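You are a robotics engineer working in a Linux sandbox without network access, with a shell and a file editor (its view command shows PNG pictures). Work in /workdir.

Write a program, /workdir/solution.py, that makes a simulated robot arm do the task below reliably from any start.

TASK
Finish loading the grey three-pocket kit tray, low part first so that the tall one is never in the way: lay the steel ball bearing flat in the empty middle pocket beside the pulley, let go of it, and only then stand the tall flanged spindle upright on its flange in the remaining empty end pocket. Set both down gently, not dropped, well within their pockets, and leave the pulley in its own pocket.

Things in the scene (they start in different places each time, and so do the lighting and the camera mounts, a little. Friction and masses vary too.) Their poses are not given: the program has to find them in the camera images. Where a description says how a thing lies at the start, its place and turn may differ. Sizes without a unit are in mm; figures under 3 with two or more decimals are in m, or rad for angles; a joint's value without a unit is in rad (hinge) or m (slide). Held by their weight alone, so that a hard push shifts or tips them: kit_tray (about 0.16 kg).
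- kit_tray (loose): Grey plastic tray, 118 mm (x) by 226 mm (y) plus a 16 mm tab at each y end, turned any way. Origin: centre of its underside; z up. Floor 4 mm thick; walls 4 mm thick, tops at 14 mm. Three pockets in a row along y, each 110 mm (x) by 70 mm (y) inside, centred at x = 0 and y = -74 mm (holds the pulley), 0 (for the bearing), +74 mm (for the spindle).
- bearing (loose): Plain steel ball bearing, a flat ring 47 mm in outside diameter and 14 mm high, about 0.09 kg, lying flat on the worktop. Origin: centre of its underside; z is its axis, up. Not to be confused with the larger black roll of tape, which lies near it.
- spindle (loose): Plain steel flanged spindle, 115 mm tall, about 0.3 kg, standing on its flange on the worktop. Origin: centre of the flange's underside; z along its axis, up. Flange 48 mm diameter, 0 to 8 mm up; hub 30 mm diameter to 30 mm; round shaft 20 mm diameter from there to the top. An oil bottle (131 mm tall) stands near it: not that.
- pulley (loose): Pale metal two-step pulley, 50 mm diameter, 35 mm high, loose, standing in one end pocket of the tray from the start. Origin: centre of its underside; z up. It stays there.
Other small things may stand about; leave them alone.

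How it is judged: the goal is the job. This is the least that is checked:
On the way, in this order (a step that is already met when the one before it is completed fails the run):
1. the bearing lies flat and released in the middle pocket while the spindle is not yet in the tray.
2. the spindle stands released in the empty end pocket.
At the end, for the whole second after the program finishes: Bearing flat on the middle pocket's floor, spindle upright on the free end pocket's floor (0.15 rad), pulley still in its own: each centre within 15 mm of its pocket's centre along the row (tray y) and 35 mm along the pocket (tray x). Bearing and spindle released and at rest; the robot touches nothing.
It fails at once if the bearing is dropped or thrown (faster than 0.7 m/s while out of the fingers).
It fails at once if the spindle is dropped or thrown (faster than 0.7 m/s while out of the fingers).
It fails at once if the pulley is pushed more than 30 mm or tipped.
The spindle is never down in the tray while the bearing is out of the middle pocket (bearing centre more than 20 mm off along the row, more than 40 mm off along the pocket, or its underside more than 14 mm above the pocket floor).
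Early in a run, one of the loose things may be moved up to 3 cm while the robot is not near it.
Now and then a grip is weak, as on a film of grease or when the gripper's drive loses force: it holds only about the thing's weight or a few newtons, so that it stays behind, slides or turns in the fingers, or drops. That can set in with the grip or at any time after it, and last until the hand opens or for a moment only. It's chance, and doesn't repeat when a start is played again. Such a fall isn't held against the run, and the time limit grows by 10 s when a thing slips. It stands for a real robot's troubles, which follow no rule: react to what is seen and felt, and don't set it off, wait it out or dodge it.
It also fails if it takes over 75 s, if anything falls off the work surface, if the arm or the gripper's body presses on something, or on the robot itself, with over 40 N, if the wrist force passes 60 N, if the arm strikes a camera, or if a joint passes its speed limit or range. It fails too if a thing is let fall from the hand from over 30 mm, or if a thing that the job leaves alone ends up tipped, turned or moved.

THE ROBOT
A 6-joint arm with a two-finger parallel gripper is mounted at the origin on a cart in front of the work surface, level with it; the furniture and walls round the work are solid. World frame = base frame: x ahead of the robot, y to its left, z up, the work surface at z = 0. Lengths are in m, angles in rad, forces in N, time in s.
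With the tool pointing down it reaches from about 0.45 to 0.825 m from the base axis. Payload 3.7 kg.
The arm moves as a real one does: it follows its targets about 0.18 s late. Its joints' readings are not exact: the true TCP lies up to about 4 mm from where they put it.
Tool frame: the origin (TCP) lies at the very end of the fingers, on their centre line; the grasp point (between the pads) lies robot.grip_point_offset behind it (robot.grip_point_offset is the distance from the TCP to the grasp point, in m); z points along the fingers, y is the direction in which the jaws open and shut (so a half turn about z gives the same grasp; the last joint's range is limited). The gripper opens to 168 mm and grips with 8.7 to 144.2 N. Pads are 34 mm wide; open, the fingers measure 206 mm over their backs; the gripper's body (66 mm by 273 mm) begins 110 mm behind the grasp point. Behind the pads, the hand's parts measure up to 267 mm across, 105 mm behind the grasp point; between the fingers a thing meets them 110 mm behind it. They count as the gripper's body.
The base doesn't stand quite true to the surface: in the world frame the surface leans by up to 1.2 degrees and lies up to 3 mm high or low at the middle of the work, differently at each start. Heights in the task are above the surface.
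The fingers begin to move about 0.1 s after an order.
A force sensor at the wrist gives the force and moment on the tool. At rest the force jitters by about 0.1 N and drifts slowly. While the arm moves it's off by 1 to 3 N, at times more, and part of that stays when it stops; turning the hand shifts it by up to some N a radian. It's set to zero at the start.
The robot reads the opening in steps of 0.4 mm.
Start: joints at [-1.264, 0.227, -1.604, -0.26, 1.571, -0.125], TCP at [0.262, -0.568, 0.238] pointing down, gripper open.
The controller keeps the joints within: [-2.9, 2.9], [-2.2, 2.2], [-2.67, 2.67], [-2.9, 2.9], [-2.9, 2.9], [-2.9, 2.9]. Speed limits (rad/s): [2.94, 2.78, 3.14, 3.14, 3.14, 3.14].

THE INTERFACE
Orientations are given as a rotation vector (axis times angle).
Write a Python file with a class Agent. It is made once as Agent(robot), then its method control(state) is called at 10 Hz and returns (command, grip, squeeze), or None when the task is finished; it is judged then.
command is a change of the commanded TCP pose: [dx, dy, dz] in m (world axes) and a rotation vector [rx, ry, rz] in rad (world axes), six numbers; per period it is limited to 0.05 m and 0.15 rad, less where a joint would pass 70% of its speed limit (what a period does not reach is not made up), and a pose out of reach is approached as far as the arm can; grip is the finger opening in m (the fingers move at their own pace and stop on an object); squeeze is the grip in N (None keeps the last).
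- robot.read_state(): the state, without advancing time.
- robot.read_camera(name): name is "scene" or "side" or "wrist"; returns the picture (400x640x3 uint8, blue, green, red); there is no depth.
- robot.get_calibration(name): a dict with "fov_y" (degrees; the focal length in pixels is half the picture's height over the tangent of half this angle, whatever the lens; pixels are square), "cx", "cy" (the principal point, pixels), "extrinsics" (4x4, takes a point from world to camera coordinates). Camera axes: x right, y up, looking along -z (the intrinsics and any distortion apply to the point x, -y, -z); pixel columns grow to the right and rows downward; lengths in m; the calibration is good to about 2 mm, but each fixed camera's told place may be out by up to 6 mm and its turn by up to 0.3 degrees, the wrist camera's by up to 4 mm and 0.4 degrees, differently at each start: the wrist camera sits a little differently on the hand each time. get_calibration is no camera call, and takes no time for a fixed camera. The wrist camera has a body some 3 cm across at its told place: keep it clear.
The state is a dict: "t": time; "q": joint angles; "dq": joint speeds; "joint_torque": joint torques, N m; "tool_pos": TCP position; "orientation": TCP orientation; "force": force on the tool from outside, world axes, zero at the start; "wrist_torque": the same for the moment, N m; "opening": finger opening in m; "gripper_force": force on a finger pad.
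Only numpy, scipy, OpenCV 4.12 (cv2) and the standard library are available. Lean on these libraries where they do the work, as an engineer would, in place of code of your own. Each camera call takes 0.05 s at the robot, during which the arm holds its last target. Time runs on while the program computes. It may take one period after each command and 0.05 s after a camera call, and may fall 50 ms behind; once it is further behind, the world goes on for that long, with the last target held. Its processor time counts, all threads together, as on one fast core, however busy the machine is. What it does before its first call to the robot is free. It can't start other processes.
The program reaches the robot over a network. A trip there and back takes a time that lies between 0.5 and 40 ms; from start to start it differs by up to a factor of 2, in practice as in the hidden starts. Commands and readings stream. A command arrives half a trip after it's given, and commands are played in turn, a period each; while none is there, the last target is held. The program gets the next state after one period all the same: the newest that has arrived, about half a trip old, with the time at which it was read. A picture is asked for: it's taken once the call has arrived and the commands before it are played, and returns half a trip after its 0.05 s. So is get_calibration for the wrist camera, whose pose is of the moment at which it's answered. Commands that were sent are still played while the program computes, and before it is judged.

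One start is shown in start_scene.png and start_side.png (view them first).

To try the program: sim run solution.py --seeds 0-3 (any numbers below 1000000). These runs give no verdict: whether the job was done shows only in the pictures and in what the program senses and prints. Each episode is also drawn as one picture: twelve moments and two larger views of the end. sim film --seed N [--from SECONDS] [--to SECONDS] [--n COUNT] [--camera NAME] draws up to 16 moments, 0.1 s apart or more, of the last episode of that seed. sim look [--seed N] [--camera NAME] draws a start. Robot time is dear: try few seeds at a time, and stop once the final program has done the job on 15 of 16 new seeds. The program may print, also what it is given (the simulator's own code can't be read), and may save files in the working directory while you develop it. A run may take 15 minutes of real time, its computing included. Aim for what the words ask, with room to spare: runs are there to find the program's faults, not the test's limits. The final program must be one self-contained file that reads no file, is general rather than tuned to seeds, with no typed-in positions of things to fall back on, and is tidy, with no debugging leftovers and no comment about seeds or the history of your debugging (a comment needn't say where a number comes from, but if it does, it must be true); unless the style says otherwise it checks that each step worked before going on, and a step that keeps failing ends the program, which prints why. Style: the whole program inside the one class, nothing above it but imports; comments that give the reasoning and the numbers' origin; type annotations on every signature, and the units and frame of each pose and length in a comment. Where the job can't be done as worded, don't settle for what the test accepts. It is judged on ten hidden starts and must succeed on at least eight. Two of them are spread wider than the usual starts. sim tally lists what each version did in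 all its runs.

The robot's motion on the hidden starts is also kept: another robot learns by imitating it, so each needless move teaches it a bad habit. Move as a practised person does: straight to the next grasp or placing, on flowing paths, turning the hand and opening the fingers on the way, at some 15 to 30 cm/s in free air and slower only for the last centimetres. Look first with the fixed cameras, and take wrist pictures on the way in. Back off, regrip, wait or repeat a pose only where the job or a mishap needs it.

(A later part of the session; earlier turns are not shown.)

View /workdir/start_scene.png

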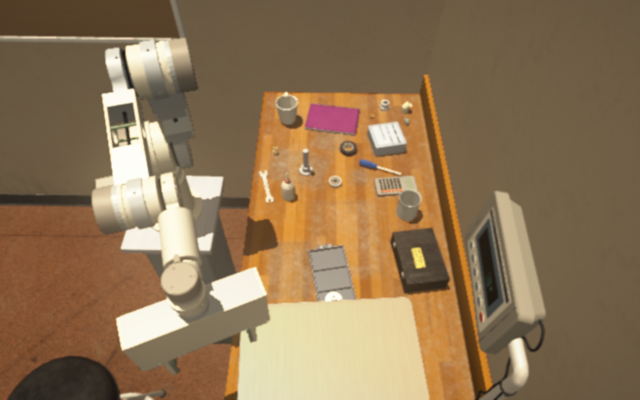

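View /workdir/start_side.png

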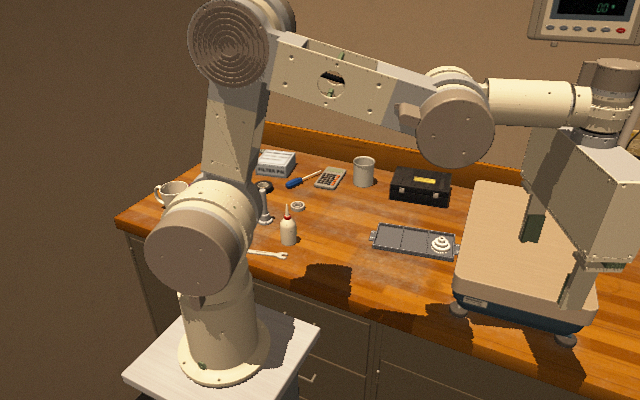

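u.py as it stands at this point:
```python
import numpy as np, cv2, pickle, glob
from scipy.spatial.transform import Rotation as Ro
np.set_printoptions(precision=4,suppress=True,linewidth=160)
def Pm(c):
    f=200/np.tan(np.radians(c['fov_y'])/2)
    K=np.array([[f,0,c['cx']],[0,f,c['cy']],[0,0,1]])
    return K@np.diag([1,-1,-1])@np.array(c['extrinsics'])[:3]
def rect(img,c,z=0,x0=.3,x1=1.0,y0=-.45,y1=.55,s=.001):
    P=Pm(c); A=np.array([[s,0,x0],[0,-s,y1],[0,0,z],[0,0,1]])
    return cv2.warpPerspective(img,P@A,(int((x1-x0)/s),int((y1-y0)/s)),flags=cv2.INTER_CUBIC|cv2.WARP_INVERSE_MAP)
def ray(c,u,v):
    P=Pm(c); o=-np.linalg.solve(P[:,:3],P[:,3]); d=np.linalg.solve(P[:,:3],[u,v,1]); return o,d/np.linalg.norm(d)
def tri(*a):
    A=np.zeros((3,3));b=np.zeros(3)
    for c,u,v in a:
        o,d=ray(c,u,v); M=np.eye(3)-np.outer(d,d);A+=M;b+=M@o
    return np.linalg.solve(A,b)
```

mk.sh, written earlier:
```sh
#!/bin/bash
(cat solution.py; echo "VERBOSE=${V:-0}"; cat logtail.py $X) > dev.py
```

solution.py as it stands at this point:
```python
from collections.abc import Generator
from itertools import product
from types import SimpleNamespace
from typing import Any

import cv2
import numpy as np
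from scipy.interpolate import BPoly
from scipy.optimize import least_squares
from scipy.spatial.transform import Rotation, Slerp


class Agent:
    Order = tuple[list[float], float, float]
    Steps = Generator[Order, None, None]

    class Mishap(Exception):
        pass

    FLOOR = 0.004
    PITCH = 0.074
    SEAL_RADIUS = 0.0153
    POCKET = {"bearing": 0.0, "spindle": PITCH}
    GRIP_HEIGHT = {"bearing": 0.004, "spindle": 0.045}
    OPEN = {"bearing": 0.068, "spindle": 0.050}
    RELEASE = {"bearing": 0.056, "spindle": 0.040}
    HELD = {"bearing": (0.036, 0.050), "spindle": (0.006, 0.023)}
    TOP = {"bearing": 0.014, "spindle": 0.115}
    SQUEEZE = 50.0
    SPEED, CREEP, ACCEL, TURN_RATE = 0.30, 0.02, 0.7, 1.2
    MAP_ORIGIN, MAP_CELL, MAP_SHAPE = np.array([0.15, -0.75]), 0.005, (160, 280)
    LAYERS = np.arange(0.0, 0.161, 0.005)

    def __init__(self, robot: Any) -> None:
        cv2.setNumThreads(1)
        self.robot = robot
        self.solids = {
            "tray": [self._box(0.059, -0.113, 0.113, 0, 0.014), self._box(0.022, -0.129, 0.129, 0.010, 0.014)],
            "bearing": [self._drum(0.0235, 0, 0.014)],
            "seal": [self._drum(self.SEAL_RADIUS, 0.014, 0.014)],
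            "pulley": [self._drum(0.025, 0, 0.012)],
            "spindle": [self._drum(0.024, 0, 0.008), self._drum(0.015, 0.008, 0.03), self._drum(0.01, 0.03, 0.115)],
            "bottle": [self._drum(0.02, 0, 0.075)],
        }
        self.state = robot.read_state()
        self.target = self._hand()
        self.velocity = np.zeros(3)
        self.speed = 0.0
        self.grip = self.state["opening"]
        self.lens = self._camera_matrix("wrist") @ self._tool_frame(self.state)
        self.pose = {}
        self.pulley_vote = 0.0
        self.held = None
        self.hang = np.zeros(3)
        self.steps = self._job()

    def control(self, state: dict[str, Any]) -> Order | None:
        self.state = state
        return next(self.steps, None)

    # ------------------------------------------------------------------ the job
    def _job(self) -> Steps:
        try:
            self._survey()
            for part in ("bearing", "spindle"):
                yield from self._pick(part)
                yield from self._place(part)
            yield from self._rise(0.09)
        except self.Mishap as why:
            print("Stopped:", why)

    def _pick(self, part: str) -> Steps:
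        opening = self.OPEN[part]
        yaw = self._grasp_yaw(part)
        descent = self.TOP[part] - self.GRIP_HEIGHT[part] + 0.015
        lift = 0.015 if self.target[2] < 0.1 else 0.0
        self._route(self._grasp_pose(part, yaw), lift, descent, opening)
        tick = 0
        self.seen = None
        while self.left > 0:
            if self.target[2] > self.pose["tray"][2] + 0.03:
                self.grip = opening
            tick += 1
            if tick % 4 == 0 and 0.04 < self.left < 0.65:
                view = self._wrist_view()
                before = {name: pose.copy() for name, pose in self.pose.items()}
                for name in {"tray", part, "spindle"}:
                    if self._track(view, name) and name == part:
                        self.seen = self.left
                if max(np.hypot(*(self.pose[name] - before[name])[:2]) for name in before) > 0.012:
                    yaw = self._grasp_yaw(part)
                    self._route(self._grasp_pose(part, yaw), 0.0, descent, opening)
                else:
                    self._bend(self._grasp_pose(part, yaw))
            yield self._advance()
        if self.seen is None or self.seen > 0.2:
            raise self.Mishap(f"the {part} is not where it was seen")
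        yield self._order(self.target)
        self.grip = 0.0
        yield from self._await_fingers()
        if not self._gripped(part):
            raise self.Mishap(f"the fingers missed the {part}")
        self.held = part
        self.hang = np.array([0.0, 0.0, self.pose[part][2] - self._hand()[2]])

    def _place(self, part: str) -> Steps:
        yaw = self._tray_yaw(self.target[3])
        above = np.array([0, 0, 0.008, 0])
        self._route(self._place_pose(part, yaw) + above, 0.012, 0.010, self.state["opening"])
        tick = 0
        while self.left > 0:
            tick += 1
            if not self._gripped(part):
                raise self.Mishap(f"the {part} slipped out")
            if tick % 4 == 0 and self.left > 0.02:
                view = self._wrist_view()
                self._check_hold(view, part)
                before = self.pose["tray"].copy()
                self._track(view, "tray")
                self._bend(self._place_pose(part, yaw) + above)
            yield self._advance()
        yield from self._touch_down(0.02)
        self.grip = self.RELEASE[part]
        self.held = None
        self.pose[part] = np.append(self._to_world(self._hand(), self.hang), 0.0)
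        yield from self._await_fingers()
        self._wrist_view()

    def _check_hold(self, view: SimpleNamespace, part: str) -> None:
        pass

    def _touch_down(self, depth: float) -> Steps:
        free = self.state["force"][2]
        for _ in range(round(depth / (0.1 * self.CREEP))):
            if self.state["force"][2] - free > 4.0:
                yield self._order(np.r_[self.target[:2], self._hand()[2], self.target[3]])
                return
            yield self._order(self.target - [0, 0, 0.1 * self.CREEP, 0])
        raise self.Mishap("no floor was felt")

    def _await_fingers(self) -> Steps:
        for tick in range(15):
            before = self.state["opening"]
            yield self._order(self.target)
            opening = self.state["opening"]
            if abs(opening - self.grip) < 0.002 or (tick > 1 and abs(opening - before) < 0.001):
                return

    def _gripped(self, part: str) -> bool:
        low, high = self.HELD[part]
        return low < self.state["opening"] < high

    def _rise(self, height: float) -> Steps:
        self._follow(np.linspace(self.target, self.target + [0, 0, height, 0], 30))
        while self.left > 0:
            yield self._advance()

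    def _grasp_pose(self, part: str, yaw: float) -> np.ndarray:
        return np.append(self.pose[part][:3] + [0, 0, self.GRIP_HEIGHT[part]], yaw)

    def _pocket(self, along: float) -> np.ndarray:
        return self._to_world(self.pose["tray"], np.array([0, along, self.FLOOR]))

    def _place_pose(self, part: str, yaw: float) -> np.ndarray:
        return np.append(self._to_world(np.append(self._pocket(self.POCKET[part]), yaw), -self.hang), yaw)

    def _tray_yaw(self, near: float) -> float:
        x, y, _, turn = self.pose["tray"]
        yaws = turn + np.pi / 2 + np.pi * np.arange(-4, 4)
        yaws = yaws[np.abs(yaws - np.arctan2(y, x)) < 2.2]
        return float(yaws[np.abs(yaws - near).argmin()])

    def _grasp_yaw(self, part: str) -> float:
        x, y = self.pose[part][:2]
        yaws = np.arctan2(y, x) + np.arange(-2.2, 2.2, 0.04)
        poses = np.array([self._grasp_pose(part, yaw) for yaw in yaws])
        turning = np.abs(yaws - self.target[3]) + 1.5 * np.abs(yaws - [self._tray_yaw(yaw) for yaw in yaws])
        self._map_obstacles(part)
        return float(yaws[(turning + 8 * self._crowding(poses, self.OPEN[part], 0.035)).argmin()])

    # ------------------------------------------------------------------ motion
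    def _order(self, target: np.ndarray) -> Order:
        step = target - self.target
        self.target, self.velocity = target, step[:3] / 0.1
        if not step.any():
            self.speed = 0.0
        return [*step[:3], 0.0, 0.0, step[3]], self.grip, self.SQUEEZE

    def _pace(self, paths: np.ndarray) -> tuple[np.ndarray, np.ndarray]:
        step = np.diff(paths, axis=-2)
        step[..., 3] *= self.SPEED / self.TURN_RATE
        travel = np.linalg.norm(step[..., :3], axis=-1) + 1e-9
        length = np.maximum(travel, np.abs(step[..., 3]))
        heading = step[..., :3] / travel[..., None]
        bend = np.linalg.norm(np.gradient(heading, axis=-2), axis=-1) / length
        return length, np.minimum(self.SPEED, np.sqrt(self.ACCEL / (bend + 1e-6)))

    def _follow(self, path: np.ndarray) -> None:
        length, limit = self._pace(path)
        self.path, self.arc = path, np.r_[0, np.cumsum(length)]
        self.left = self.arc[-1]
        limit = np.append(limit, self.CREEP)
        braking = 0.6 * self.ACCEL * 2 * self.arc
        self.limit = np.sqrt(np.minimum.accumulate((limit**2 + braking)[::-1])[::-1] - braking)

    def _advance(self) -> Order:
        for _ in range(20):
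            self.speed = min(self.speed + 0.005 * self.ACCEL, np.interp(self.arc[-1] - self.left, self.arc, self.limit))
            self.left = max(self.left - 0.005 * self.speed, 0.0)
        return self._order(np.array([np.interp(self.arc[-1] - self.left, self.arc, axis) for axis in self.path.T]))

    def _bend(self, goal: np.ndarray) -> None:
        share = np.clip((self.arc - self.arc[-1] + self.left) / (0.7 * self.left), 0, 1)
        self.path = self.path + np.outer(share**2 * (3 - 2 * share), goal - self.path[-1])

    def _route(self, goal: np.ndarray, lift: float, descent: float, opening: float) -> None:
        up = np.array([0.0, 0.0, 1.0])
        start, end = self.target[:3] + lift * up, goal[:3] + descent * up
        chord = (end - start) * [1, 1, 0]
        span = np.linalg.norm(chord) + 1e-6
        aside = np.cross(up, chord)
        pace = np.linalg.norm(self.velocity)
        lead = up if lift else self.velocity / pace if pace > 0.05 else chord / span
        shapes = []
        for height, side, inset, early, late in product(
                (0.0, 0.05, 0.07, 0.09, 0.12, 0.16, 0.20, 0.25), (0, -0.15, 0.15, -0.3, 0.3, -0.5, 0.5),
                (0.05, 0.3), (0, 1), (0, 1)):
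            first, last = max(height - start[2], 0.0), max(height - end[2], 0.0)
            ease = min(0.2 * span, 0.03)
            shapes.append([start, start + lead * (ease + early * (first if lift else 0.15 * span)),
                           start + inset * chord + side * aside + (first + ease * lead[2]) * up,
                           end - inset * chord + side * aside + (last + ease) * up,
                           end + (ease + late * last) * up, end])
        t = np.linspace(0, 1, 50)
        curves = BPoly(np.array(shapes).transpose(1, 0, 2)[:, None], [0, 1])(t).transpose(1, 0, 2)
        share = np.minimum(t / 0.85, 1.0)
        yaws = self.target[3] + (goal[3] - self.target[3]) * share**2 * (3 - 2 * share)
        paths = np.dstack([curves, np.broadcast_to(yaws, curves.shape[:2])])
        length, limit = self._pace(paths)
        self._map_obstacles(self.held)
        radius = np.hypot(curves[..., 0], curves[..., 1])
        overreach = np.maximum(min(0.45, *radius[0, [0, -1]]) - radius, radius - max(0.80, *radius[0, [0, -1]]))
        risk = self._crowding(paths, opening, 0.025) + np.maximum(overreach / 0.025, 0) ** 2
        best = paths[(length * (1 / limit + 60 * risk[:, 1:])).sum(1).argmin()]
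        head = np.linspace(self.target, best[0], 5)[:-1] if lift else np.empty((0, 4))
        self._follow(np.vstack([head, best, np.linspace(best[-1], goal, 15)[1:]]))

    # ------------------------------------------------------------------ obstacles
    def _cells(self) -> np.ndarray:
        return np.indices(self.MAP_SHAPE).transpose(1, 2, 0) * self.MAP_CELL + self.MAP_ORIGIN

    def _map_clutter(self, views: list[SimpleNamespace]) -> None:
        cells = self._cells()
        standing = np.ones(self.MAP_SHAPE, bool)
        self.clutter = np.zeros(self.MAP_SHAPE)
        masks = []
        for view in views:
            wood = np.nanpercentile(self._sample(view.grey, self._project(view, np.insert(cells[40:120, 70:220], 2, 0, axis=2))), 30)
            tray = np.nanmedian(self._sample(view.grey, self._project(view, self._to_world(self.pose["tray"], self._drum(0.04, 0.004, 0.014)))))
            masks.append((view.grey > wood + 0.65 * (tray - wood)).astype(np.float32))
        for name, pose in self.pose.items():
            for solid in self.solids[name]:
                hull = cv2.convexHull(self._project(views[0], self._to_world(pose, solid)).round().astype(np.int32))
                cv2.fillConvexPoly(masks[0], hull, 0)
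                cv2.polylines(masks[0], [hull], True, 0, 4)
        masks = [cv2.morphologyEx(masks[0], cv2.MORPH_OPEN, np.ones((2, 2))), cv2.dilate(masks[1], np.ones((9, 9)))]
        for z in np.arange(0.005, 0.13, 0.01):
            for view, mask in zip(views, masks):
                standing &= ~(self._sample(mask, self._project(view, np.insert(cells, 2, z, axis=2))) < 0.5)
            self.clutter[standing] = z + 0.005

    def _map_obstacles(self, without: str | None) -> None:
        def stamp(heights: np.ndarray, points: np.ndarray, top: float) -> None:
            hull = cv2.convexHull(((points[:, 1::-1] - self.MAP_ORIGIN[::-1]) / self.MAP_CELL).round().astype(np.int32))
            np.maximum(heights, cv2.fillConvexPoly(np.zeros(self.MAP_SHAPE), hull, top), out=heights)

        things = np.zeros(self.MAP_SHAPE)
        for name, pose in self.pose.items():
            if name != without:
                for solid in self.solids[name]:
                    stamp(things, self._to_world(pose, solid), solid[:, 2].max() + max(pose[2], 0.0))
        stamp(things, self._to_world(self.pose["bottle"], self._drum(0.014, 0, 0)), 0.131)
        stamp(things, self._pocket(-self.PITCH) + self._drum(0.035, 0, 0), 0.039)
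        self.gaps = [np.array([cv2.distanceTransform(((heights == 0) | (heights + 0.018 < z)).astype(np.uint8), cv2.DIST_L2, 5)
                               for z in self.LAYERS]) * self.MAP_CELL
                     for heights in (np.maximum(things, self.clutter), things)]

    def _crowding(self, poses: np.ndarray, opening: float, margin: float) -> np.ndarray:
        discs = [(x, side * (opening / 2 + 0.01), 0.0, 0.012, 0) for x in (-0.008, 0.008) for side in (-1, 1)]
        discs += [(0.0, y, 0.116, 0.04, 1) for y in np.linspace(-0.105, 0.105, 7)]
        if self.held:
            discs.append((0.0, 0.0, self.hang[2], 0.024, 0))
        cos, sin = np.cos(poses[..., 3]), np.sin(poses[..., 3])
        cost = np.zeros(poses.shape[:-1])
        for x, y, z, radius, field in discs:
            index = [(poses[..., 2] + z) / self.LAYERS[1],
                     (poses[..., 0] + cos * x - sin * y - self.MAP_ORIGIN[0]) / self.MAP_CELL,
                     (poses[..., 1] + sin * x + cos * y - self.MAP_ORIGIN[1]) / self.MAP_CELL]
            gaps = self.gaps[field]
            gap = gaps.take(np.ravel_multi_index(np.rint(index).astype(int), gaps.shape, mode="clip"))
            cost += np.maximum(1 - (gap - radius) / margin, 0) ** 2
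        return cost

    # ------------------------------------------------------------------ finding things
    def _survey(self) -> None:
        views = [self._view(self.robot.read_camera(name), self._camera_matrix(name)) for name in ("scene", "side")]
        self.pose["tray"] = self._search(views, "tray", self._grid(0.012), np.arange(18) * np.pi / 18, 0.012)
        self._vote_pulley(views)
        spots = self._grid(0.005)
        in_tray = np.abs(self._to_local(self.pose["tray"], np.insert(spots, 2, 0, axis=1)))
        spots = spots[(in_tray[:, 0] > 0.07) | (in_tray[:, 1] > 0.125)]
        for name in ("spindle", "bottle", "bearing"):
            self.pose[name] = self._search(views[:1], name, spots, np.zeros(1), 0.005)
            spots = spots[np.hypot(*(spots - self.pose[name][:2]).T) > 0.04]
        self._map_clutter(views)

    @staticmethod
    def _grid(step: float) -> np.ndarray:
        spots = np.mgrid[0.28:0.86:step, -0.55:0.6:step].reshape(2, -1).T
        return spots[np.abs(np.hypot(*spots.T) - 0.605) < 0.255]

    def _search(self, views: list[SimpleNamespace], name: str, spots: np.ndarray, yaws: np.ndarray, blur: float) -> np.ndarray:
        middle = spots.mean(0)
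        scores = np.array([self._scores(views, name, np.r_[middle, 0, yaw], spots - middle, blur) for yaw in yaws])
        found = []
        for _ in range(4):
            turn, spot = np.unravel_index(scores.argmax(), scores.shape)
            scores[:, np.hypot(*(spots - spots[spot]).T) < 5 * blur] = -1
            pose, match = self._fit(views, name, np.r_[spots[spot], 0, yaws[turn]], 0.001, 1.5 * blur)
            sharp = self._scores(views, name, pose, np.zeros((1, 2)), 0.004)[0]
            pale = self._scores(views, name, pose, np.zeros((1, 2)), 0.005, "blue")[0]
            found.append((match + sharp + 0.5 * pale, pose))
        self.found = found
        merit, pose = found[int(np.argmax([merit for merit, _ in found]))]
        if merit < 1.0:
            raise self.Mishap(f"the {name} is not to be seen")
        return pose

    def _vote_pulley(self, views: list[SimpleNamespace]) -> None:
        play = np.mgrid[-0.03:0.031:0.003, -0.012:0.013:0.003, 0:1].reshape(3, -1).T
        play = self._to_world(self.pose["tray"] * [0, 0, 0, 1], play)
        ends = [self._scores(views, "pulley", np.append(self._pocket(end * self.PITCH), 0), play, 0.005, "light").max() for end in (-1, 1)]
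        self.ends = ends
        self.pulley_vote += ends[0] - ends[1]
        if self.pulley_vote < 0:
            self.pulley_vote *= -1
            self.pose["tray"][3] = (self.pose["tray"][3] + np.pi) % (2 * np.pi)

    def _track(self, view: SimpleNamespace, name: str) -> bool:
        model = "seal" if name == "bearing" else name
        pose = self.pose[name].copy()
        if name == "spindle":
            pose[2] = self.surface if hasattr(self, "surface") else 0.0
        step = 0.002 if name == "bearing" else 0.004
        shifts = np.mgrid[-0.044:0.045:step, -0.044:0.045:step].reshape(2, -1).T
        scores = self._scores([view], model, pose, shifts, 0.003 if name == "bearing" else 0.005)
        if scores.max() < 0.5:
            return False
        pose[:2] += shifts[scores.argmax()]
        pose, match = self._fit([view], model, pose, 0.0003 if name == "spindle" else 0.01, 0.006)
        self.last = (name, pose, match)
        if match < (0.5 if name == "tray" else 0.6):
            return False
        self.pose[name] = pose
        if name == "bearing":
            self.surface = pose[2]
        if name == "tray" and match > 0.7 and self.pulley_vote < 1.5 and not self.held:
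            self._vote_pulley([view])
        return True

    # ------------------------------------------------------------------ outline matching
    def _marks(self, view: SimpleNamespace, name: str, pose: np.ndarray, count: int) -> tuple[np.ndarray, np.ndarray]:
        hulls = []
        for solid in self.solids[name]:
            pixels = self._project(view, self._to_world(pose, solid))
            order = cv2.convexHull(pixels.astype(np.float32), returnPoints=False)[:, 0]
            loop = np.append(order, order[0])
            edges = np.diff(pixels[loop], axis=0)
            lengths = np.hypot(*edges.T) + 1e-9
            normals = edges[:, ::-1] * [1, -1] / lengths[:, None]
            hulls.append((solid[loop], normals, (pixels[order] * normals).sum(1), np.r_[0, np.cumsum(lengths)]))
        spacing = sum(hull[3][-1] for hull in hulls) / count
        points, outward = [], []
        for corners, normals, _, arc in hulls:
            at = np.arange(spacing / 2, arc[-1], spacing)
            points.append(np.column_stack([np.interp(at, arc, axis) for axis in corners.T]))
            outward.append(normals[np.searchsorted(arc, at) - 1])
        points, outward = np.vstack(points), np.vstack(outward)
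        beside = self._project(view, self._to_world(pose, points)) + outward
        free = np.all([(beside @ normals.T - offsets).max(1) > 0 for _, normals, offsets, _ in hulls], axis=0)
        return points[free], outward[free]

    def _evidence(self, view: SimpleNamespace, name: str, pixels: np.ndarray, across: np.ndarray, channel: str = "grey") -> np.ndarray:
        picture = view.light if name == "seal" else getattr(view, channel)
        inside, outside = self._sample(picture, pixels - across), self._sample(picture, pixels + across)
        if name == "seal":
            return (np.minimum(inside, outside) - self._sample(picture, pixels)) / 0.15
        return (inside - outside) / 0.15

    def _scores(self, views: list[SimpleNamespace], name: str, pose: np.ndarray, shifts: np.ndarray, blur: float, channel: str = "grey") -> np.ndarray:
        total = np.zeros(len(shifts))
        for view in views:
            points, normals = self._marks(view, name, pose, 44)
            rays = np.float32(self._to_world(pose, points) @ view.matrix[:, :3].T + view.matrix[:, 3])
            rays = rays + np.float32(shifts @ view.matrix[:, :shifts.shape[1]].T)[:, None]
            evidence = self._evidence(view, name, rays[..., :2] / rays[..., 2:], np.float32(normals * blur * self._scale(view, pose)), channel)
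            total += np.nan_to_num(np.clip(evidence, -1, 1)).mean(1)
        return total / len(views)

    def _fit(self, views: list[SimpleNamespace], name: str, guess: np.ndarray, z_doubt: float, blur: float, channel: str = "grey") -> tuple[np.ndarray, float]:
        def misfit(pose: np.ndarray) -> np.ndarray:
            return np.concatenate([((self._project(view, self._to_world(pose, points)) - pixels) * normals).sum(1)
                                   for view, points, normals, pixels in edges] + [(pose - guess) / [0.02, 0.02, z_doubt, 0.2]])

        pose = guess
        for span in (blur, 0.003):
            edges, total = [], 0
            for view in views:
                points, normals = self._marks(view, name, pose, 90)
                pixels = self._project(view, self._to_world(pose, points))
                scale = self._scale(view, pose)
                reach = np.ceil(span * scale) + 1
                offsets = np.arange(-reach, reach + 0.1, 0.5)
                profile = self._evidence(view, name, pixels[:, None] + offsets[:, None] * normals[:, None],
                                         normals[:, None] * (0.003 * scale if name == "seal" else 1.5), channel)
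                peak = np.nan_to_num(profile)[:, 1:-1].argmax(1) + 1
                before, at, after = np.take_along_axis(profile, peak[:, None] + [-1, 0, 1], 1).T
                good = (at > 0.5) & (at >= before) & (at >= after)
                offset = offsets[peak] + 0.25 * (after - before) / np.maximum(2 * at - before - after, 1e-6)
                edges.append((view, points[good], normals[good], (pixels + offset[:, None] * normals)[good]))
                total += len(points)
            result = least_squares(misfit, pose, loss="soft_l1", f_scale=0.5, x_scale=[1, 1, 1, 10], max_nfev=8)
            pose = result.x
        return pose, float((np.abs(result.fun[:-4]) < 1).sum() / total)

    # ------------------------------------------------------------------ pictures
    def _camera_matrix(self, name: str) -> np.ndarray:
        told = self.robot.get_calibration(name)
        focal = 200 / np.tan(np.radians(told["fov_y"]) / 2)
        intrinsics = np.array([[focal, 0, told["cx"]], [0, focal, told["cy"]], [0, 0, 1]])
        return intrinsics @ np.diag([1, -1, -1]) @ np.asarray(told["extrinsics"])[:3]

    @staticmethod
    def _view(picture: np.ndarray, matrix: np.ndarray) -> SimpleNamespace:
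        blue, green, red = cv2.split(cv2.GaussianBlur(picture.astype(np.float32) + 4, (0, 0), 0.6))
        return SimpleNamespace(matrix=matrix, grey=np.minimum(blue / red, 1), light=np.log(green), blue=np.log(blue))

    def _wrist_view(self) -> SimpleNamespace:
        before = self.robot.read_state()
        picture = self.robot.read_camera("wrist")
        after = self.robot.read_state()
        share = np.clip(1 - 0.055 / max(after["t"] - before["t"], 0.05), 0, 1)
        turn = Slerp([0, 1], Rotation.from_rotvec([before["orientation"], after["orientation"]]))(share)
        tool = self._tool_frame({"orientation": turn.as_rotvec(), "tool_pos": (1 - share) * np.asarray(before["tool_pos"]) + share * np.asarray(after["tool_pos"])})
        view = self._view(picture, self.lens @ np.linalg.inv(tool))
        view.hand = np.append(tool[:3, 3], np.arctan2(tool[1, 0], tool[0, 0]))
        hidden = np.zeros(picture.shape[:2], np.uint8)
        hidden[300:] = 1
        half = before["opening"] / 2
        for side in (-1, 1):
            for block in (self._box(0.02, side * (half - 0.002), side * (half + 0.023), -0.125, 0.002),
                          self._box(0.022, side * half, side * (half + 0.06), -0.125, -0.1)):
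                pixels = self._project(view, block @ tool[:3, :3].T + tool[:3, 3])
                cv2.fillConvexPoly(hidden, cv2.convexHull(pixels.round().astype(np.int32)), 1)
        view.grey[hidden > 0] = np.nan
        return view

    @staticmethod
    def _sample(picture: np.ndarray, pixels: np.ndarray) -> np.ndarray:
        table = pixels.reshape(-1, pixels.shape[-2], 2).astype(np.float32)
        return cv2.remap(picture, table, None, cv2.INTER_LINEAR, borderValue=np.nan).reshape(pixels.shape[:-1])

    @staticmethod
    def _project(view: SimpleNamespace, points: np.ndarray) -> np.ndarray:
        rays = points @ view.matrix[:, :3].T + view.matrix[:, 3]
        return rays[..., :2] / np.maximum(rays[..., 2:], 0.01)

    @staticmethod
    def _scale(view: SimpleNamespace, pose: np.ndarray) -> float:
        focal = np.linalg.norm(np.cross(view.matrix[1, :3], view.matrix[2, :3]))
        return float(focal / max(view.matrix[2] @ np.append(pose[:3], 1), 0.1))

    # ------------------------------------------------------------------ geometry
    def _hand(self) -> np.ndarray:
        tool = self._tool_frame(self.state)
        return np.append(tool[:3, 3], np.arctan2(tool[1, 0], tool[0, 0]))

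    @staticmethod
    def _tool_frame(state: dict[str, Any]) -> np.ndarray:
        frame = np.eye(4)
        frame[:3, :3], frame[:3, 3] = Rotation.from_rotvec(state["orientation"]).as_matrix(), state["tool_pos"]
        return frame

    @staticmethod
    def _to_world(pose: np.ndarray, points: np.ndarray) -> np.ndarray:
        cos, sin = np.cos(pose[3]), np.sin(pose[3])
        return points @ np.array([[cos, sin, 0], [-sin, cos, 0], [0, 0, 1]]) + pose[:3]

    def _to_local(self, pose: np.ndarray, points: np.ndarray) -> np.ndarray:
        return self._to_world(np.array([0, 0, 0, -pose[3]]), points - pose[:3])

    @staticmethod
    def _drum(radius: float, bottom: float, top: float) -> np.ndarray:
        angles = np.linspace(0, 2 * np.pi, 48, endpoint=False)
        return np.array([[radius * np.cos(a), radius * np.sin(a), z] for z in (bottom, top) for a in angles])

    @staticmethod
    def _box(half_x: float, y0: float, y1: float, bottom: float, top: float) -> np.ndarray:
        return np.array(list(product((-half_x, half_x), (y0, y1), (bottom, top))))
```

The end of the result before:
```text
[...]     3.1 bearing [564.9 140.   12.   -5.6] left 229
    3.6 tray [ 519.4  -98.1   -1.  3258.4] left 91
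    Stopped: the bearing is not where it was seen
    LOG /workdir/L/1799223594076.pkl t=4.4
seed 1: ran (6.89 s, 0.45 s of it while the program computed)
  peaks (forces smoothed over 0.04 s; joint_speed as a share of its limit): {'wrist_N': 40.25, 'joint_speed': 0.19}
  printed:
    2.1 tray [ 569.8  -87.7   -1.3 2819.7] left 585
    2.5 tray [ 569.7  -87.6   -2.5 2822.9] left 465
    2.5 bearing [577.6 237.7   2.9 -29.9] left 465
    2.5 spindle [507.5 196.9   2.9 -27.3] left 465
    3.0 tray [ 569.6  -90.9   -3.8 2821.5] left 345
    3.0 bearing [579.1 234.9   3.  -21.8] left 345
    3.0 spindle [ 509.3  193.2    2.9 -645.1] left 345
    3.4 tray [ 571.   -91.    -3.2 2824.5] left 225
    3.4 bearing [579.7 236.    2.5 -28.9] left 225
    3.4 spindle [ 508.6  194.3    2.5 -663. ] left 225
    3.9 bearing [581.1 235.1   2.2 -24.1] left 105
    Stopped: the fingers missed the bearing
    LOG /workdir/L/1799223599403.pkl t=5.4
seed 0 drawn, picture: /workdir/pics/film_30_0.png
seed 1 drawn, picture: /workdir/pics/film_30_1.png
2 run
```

```bash
cd /workdir; cat > sh.py <<'E'
from u import *
import sys
F=sorted(glob.glob('L/*.pkl')); f=F[int(sys.argv[1])] if len(sys.argv[1])<6 else 'L/%s.pkl'%sys.argv[1]
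L=pickle.load(open(f,'rb')); t0,t1=(float(sys.argv[2]),float(sys.argv[3])) if len(sys.argv)>2 else (0,99)
np.set_printoptions(precision=1)
for st,tg,g,h,hang,P in L['st']:
    if t0<=st['t']<=t1: print('%.2f'%st['t'],st['tool_pos']*1e3,tg*1e3,'F',st['force'],'op %.1f/%.0f gf %.0f'%(st['opening']*1e3,g*1e3,st['gripper_force']),h)
I=[cv2.putText(p[1].copy(),'%.1f z%.0f'%(p[2]['t'],p[2]['tool_pos'][2]*1e3),(5,390),0,.9,(0,0,0),2) for p in L['pics'] if t0<=p[2]['t']<=t1][-12:]
while len(I)%3: I.append(I[0]*0)
cv2.imwrite(sys.argv[4] if len(sys.argv)>4 else 'a.png',np.vstack([np.hstack(I[i:i+3]) for i in range(0,len(I),3)]))
E
python3 sh.py 0 2.5 99 a.png; python3 sh.py 1 3.3 99 b.png
```

View /workdir/a.png

View /workdir/b.png

```text
2.50 [ 428.1 -181.9  186.2] [  457.8  -108.3   163.1 -1007.9] F [-1.3 -0.6 -0.4] op 68.1/68 gf 0 None
2.60 [ 439.3 -155.8  179.2] [  469.1   -81.8   154.7 -1001.5] F [-1.1 -1.3 -0.3] op 68.1/68 gf 0 None
2.76 [ 454.3 -117.7  167.6] [ 480.3  -55.5  145.7 -995.4] F [ 0.6  2.4 -2.2] op 68.1/68 gf 0 None
2.86 [463.3 -98.8 162.3] [ 491.5  -29.3  136.1 -989.7] F [-1.  -1.8  1. ] op 68.1/68 gf 0 None
2.96 [473.2 -75.3 154.4] [ 502.6   -3.3  126.1 -984.4] F [-1.3 -0.4  0.9] op 68.1/68 gf 0 None
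3.06 [483.7 -49.5 145. ] [ 513.8   22.8  116.5 -994.7] F [-0.1  0.2  1.4] op 68.1/68 gf 0 None
3.31 [499.9  -4.4 125.9] [  525.     48.4   105.5 -1028.5] F [-1.4 -1.5 -2. ] op 68.1/68 gf 0 None
3.41 [509.2   6.5 125.2] [  535.8    73.2    92.9 -1064.9] F [-2.3 -3.1  2.3] op 68.1/68 gf 0 None
3.51 [519.6  27.5 117.7] [  545.5    95.4    81.2 -1091.9] F [ 0.4 -0.2 -0.2] op 68.1/68 gf 0 None
3.61 [529.5  52.2 105.6] [  553.6   114.     71.  -1108.9] F [-0.5  0.9 -2.3] op 68.1/68 gf 0 None
3.77 [541.2  85.7  86.1] [  559.8   128.4    61.5 -1116.6] F [-0.3  0.4 -1.3] op 68.1/68 gf 0 None
3.87 [548.4 100.4  79.2] [  563.8   137.4    51.4 -1117.1] F [ 0.4  0.3 -0.2] op 68.1/68 gf 0 None
3.97 [556.  115.3  71.4] [  564.9   140.     39.1 -1117.1] F [ 0.   0.6 -0.1] op 68.1/68 gf 0 None
4.07 [560.9 127.8  61.2] [  564.9   140.     27.1 -1117.1] F [0.3 0.8 1.5] op 68.1/68 gf 0 None
4.17 [563.8 135.2  49.9] [  564.9   140.     19.2 -1117.1] F [-0.1  0.1 -0. ] op 68.1/68 gf 0 None
4.27 [565.  138.1  38.1] [  564.9   140.     16.  -1117.1] F [ 0.  -0.2 -0.5] op 68.1/68 gf 0 None
4.37 [565.7 138.7  28.2] [  564.9   140.     16.  -1117.1] F [-0.7  0.4 -1.1] op 68.1/68 gf 0 None
3.33 [564.9   6.3 163.9] [578.7  78.  139.2 515.8] F [ 0.1  2.5 -0.5] op 68.1/68 gf 0 None
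3.42 [570.4  32.9 156. ] [582.8 104.9 128.9 561.3] F [2.3 3.  0.6] op 68.1/68 gf 0 None
3.58 [575.9  69.2 143.2] [586.2 131.9 117.3 602.8] F [-0.3  3.  -1.9] op 68.1/68 gf 0 None
3.67 [580.1  89.8 136.5] [588.7 158.6 104.  637.5] F [-0.5  1.6 -0.8] op 68.1/68 gf 0 None
3.77 [584.3 114.2 127.4] [589.7 184.2  89.2 662. ] F [1.1 2.8 0.6] op 68.1/68 gf 0 None
3.88 [587.2 140.5 115.1] [589.  205.2  73.9 669.3] F [-0.2  3.1 -1.2] op 68.1/68 gf 0 None
4.03 [587.5 176.4  93.9] [587.  220.7  58.9 669.3] F [-0.4  5.1 -2.1] op 68.1/68 gf 0 None
4.13 [588.6 193.2  84.1] [583.9 230.7  44.9 669.3] F [0.9 3.  1.3] op 68.1/68 gf 0 None
4.23 [588.  209.7  71.2] [581.2 235.   32.6 669.3] F [ 1.2  2.9 -0.2] op 68.1/68 gf 0 None
4.33 [585.3 223.   56.6] [581.1 235.1  19.9 669.3] F [-0.2  3.4  0.6] op 68.1/68 gf 0 None
4.43 [583.1 231.3  43.4] [581.1 235.1  11.  669.3] F [-0.1  3.6  0.3] op 68.1/68 gf 0 None
4.53 [581.7 234.8  31.1] [581.1 235.1   6.4 669.3] F [0.5 3.6 0.1] op 68.1/68 gf 0 None
4.63 [581.  235.5  20.1] [581.1 235.1   6.2 669.3] F [ 1.5  3.  -0.5] op 68.1/68 gf 0 None
4.73 [580.6 235.3  11.9] [581.1 235.1   6.2 669.3] F [ 0.7  2.8 -0.5] op 68.1/68 gf 0 None
4.83 [580.5 235.2   8.2] [581.1 235.1   6.2 669.3] F [ 0.2  2.9 -0.4] op 68.1/0 gf 0 None
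4.93 [581.2 235.2   8. ] [581.1 235.1   6.2 669.3] F [0.  2.5 0.2] op 68.1/0 gf 0 None
5.03 [581.7 235.1   8.2] [581.1 235.1   6.2 669.3] F [0.3 2.5 0.4] op 58.3/0 gf 0 None
5.13 [581.8 235.    8. ] [581.1 235.1   6.2 669.3] F [-3.7  4.2 14.9] op 43.8/0 gf 29 None
5.23 [584.9 235.9  10.7] [581.1 235.1   6.2 669.3] F [-1.2  6.1 34.3] op 29.5/0 gf 50 None
5.33 [586.4 236.3  12.3] [581.1 235.1   6.2 669.3] F [-0.7  5.4 37.9] op 23.2/0 gf 55 None
5.43 [586.7 236.2  12.6] [581.1 235.1   6.2 669.3] F [ 1.7  5.1 36.5] op 22.4/0 gf 55 None
```

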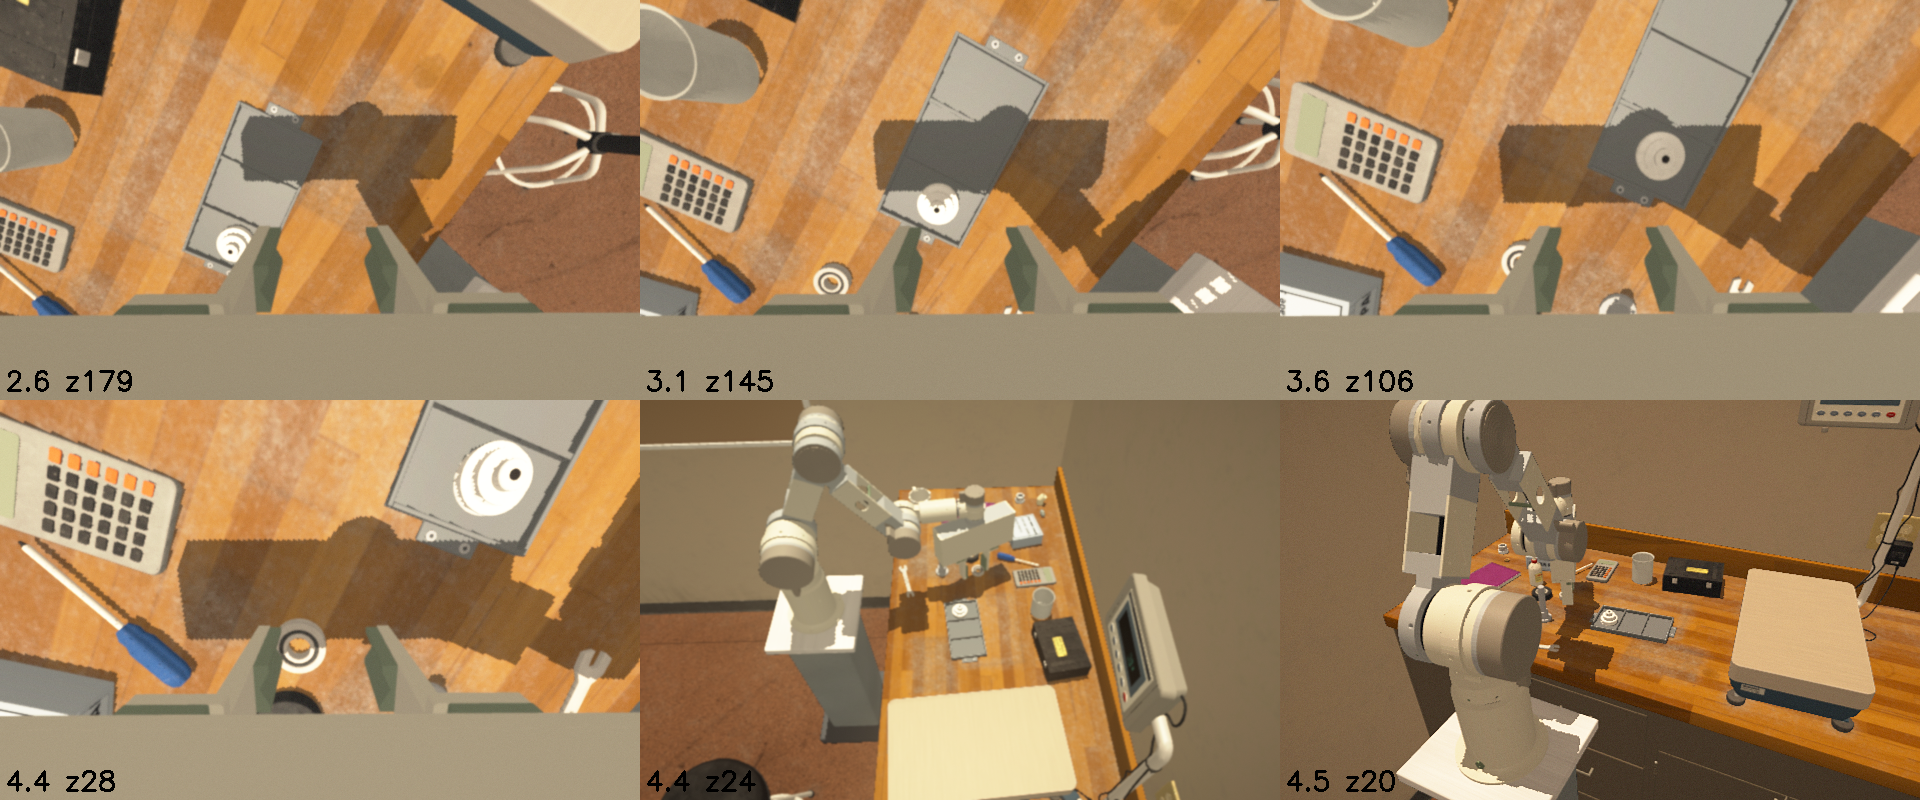

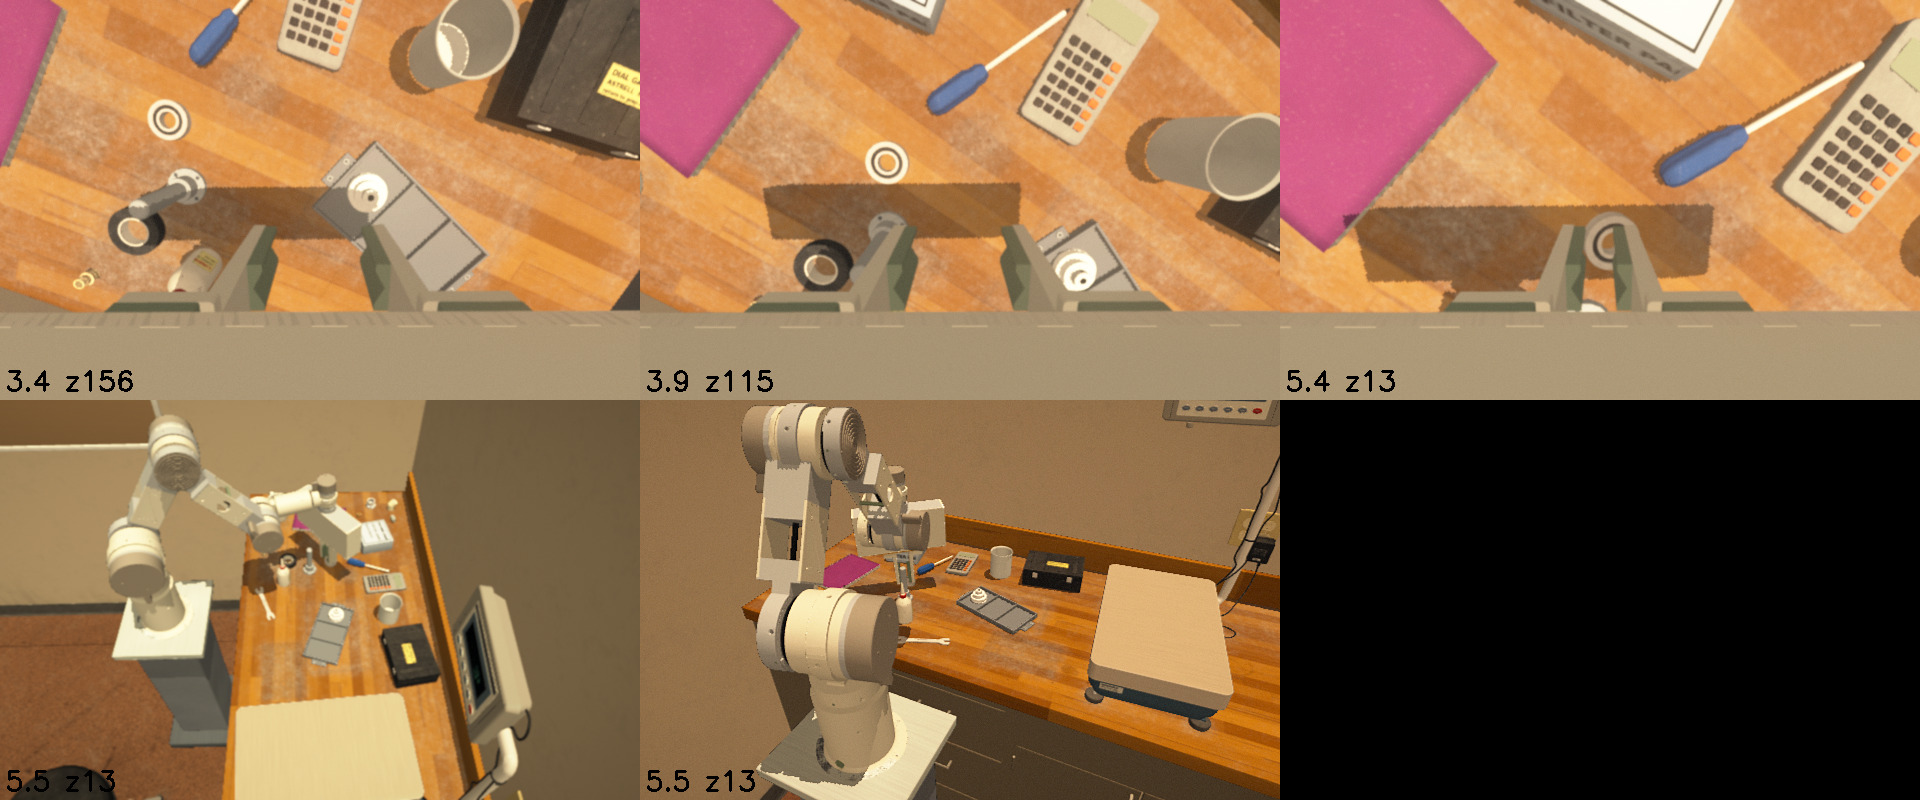

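```bash
cd /workdir; python3 - <<'E'
import re
s=open('solution.py').read()
a=s.index("    def _pick("); b=s.index("    def _await_fingers")
s=s[:a]+'''    def _pick(self, part: str) -> Steps:
        opening = self.OPEN[part]
        descent = self.TOP[part] - self.GRIP_HEIGHT[part] + 0.025
        lift = 0.015 if self.target[2] < 0.1 else 0.0
        yaw = self._grasp_yaw(part)
        self._route(self._grasp_pose(part, yaw), lift, descent, opening)
        planned = {name: pose.copy() for name, pose in self.pose.items()}
        fixed, tick, waited = False, 0, 0
        while self.left > 0:
            if self.target[2] > self.pose["tray"][2] + 0.03:
                self.grip = opening
            tick += 1
            hovering = not fixed and self.left < descent + 0.03
            waited += hovering
            if waited > 12:
                raise self.Mishap(f"the {part} is not where it was seen")
            if tick >= (2 if hovering else 4) and 0.02 < self.left < 0.65:
                tick = 0
                view = self._wrist_view()
                found = [name for name in dict.fromkeys(("tray", part, "spindle")) if self._track(view, name)]
                fixed |= part in found and np.hypot(*(view.hand - self.pose[part])[:2]) < 0.14
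                self._bend(self._grasp_pose(part, yaw))
            elif self.left > descent and max(np.hypot(*(self.pose[name] - planned[name])[:2]) for name in planned) > 0.016:
                planned = {name: pose.copy() for name, pose in self.pose.items()}
                yaw = self._grasp_yaw(part)
                self._route(self._grasp_pose(part, yaw), 0.0, descent, opening)
            yield self._advance(0.0 if fixed else descent)
        if part == "bearing":
            yield from self._touch_down(0.022)
        else:
            yield self._order(self.target)
        self.grip = 0.0
        yield from self._await_fingers()
        if not self._gripped(part):
            raise self.Mishap(f"the fingers missed the {part}")
        self.held = part
        self.hang = np.array([0.0, 0.0, self.pose[part][2] - self._hand()[2]])

    def _place(self, part: str) -> Steps:
        yaw = self._tray_yaw(self.target[3])
        above = np.array([0, 0, 0.006, 0])
        self._map_obstacles(part)
        self._route(self._place_pose(part, yaw) + above, 0.012, 0.015, self.state["opening"])
        tick = 0
        while self.left > 0:
            tick += 1
            if not self._gripped(part):
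                raise self.Mishap(f"the {part} slipped out")
            if tick % 4 == 0 and self.left > 0.01:
                view = self._wrist_view()
                self._check_hold(view, part)
                before = self.pose["tray"].copy()
                self._track(view, "tray")
                self._bend(self._place_pose(part, yaw) + above)
            yield self._advance()
        yield from self._touch_down(0.022)
        self.grip = self.RELEASE[part]
        self.held = None
        self.pose[part] = np.append(self._to_world(self._hand(), self.hang), 0.0)
        yield from self._await_fingers()
        self._wrist_view()

    def _check_hold(self, view: SimpleNamespace, part: str) -> None:
        pass

    def _touch_down(self, depth: float) -> Steps:
        loads = [self.state["force"][2]]
        for _ in range(round(depth / (0.1 * self.CREEP))):
            yield self._order(self.target - [0, 0, 0.1 * self.CREEP, 0])
            if self.state["force"][2] - np.median(loads) > 3.5:
                self.target_z = self._hand()[2] + 0.001
                self.grip = self.grip
                yield self._order(np.r_[self.target[:2], self._hand()[2] + 0.001, self.target[3]])
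                return
            loads.append(self.state["force"][2])
        raise self.Mishap("no floor was felt")

'''+s[b:]
s=s.replace("                self.target_z = self._hand()[2] + 0.001\n                self.grip = self.grip\n","")
s=s.replace('''    def _advance(self) -> Order:
        for _ in range(20):
            self.speed = min(self.speed + 0.005 * self.ACCEL, np.interp(self.arc[-1] - self.left, self.arc, self.limit))
''','''    def _advance(self, short: float = 0.0) -> Order:
        for _ in range(20):
            self.speed = min(self.speed + 0.005 * self.ACCEL, np.interp(self.arc[-1] - self.left, self.arc, self.limit))
            if short:
                self.speed = min(self.speed, np.sqrt(2 * self.ACCEL * max(self.left - short, 0.0)))
''')
s=s.replace("        self._map_obstacles(self.held)\n","").replace('"bearing": 0.004, "spindle": 0.045','"bearing": 0.004, "spindle": 0.045').replace("0.30, 0.02, 0.7","0.30, 0.016, 0.7")
s=s.replace('''        self._map_obstacles(part)
        return float(yaws[''','''        self._map_obstacles(part)
        return float(yaws[''')
s=s.replace("0.0003 if name == \"spindle\" else 0.01","0.0003 if name == \"spindle\" else 0.002 if name == \"bearing\" else 0.01")
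s=s.replace('''        if name == "spindle":
            pose[2] = self.surface if hasattr(self, "surface") else 0.0
''','''        if name == "spindle":
            pose[2] = self.surface if hasattr(self, "surface") else 0.0
''')
open('solution.py','w').write(s)
E
V=1 ./mk.sh; sim run dev.py --seeds 0-1; python3 sh.py -1 4 99 a.png
```

View /workdir/a.png

```text
seed 0: stopped at 5.49 s: the force at the wrist passed 60 N (5.49 s, 0.45 s of it while the program computed)
  peaks (forces smoothed over 0.04 s; joint_speed as a share of its limit): {'wrist_N': 65.23, 'joint_speed': 0.24}
  printed:
    2.4 tray [ 518.5  -94.7   -0.6 3247.3] left 408
    2.9 tray [ 518.1  -95.6    0.  3251.8] left 288
    3.3 tray [ 518.6  -97.1   -1.5 3253.1] left 168
    3.3 bearing [565.7 141.6   8.5   9. ] left 168
    3.8 tray [ 519.6  -98.6   -2.  3258.8] left 59
    4.0 bearing [568.6 142.5   8.8   2.2] left 37
seed 1: stopped at 5.49 s: the force at the wrist passed 60 N (5.49 s, 0.42 s of it while the program computed)
  peaks (forces smoothed over 0.04 s; joint_speed as a share of its limit): {'wrist_N': 61.32, 'joint_speed': 0.25}
  printed:
    1.9 tray [ 569.7  -87.9   -0.8 2818.4] left 635
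    2.4 tray [ 569.7  -86.5   -3.6 2823.8] left 515
    2.4 bearing [577.4 241.1   0.2 -35.2] left 515
    2.4 spindle [507.6 199.6   0.2 -23.1] left 515
    2.8 tray [ 569.2  -90.3   -4.2 2820.5] left 395
    2.8 bearing [578.1 237.    0.5 -26.7] left 395
    2.8 spindle [508.4 195.    0.4 -19.6] left 395
    3.3 tray [ 570.3  -90.3   -3.  2824.9] left 275
    3.3 bearing [578.5 237.6   0.5 -31.8] left 275
    3.3 spindle [508.6 194.9   0.5 -26.1] left 275
    3.8 bearing [579.5 235.8   0.7 -31.5] left 155
    3.8 spindle [ 507.9  192.2    0.7 -121.1] left 155
    4.2 bearing [573.1 219.    0.9 -35.5] left 48
    4.2 spindle [ 509.9  192.3    0.8 -111.9] left 48
seed 0 drawn, picture: /workdir/pics/film_32_0.png
seed 1 drawn, picture: /workdir/pics/film_32_1.png
2 run
4.03 [587.5 176.4  93.9] [587.  220.7  58.9 669.3] F [-0.4  5.1 -2.1] op 68.1/68 gf 0 None
4.13 [588.6 193.2  84.1] [583.9 230.7  44.9 669.3] F [0.9 3.  1.3] op 68.1/68 gf 0 None
4.23 [588.  209.7  71.2] [581.2 235.   32.6 669.3] F [ 1.2  2.9 -0.2] op 68.1/68 gf 0 None
4.33 [585.3 223.   56.6] [581.1 235.1  19.9 669.3] F [-0.2  3.4  0.6] op 68.1/68 gf 0 None
4.43 [583.1 231.3  43.4] [581.1 235.1  11.  669.3] F [-0.1  3.6  0.3] op 68.1/68 gf 0 None
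4.53 [581.7 234.8  31.1] [581.1 235.1   6.4 669.3] F [0.5 3.6 0.1] op 68.1/68 gf 0 None
4.63 [581.  235.5  20.1] [581.1 235.1   6.2 669.3] F [ 1.5  3.  -0.5] op 68.1/68 gf 0 None
4.73 [580.6 235.3  11.9] [581.1 235.1   6.2 669.3] F [ 0.7  2.8 -0.5] op 68.1/68 gf 0 None
4.83 [580.5 235.2   8.2] [581.1 235.1   6.2 669.3] F [ 0.2  2.9 -0.4] op 68.1/0 gf 0 None
4.93 [581.2 235.2   8. ] [581.1 235.1   6.2 669.3] F [0.  2.5 0.2] op 68.1/0 gf 0 None
5.03 [581.7 235.1   8.2] [581.1 235.1   6.2 669.3] F [0.3 2.5 0.4] op 58.3/0 gf 0 None
5.13 [581.8 235.    8. ] [581.1 235.1   6.2 669.3] F [-3.7  4.2 14.9] op 43.8/0 gf 29 None
5.23 [584.9 235.9  10.7] [581.1 235.1   6.2 669.3] F [-1.2  6.1 34.3] op 29.5/0 gf 50 None
5.33 [586.4 236.3  12.3] [581.1 235.1   6.2 669.3] F [-0.7  5.4 37.9] op 23.2/0 gf 55 None
5.43 [586.7 236.2  12.6] [581.1 235.1   6.2 669.3] F [ 1.7  5.1 36.5] op 22.4/0 gf 55 None
```

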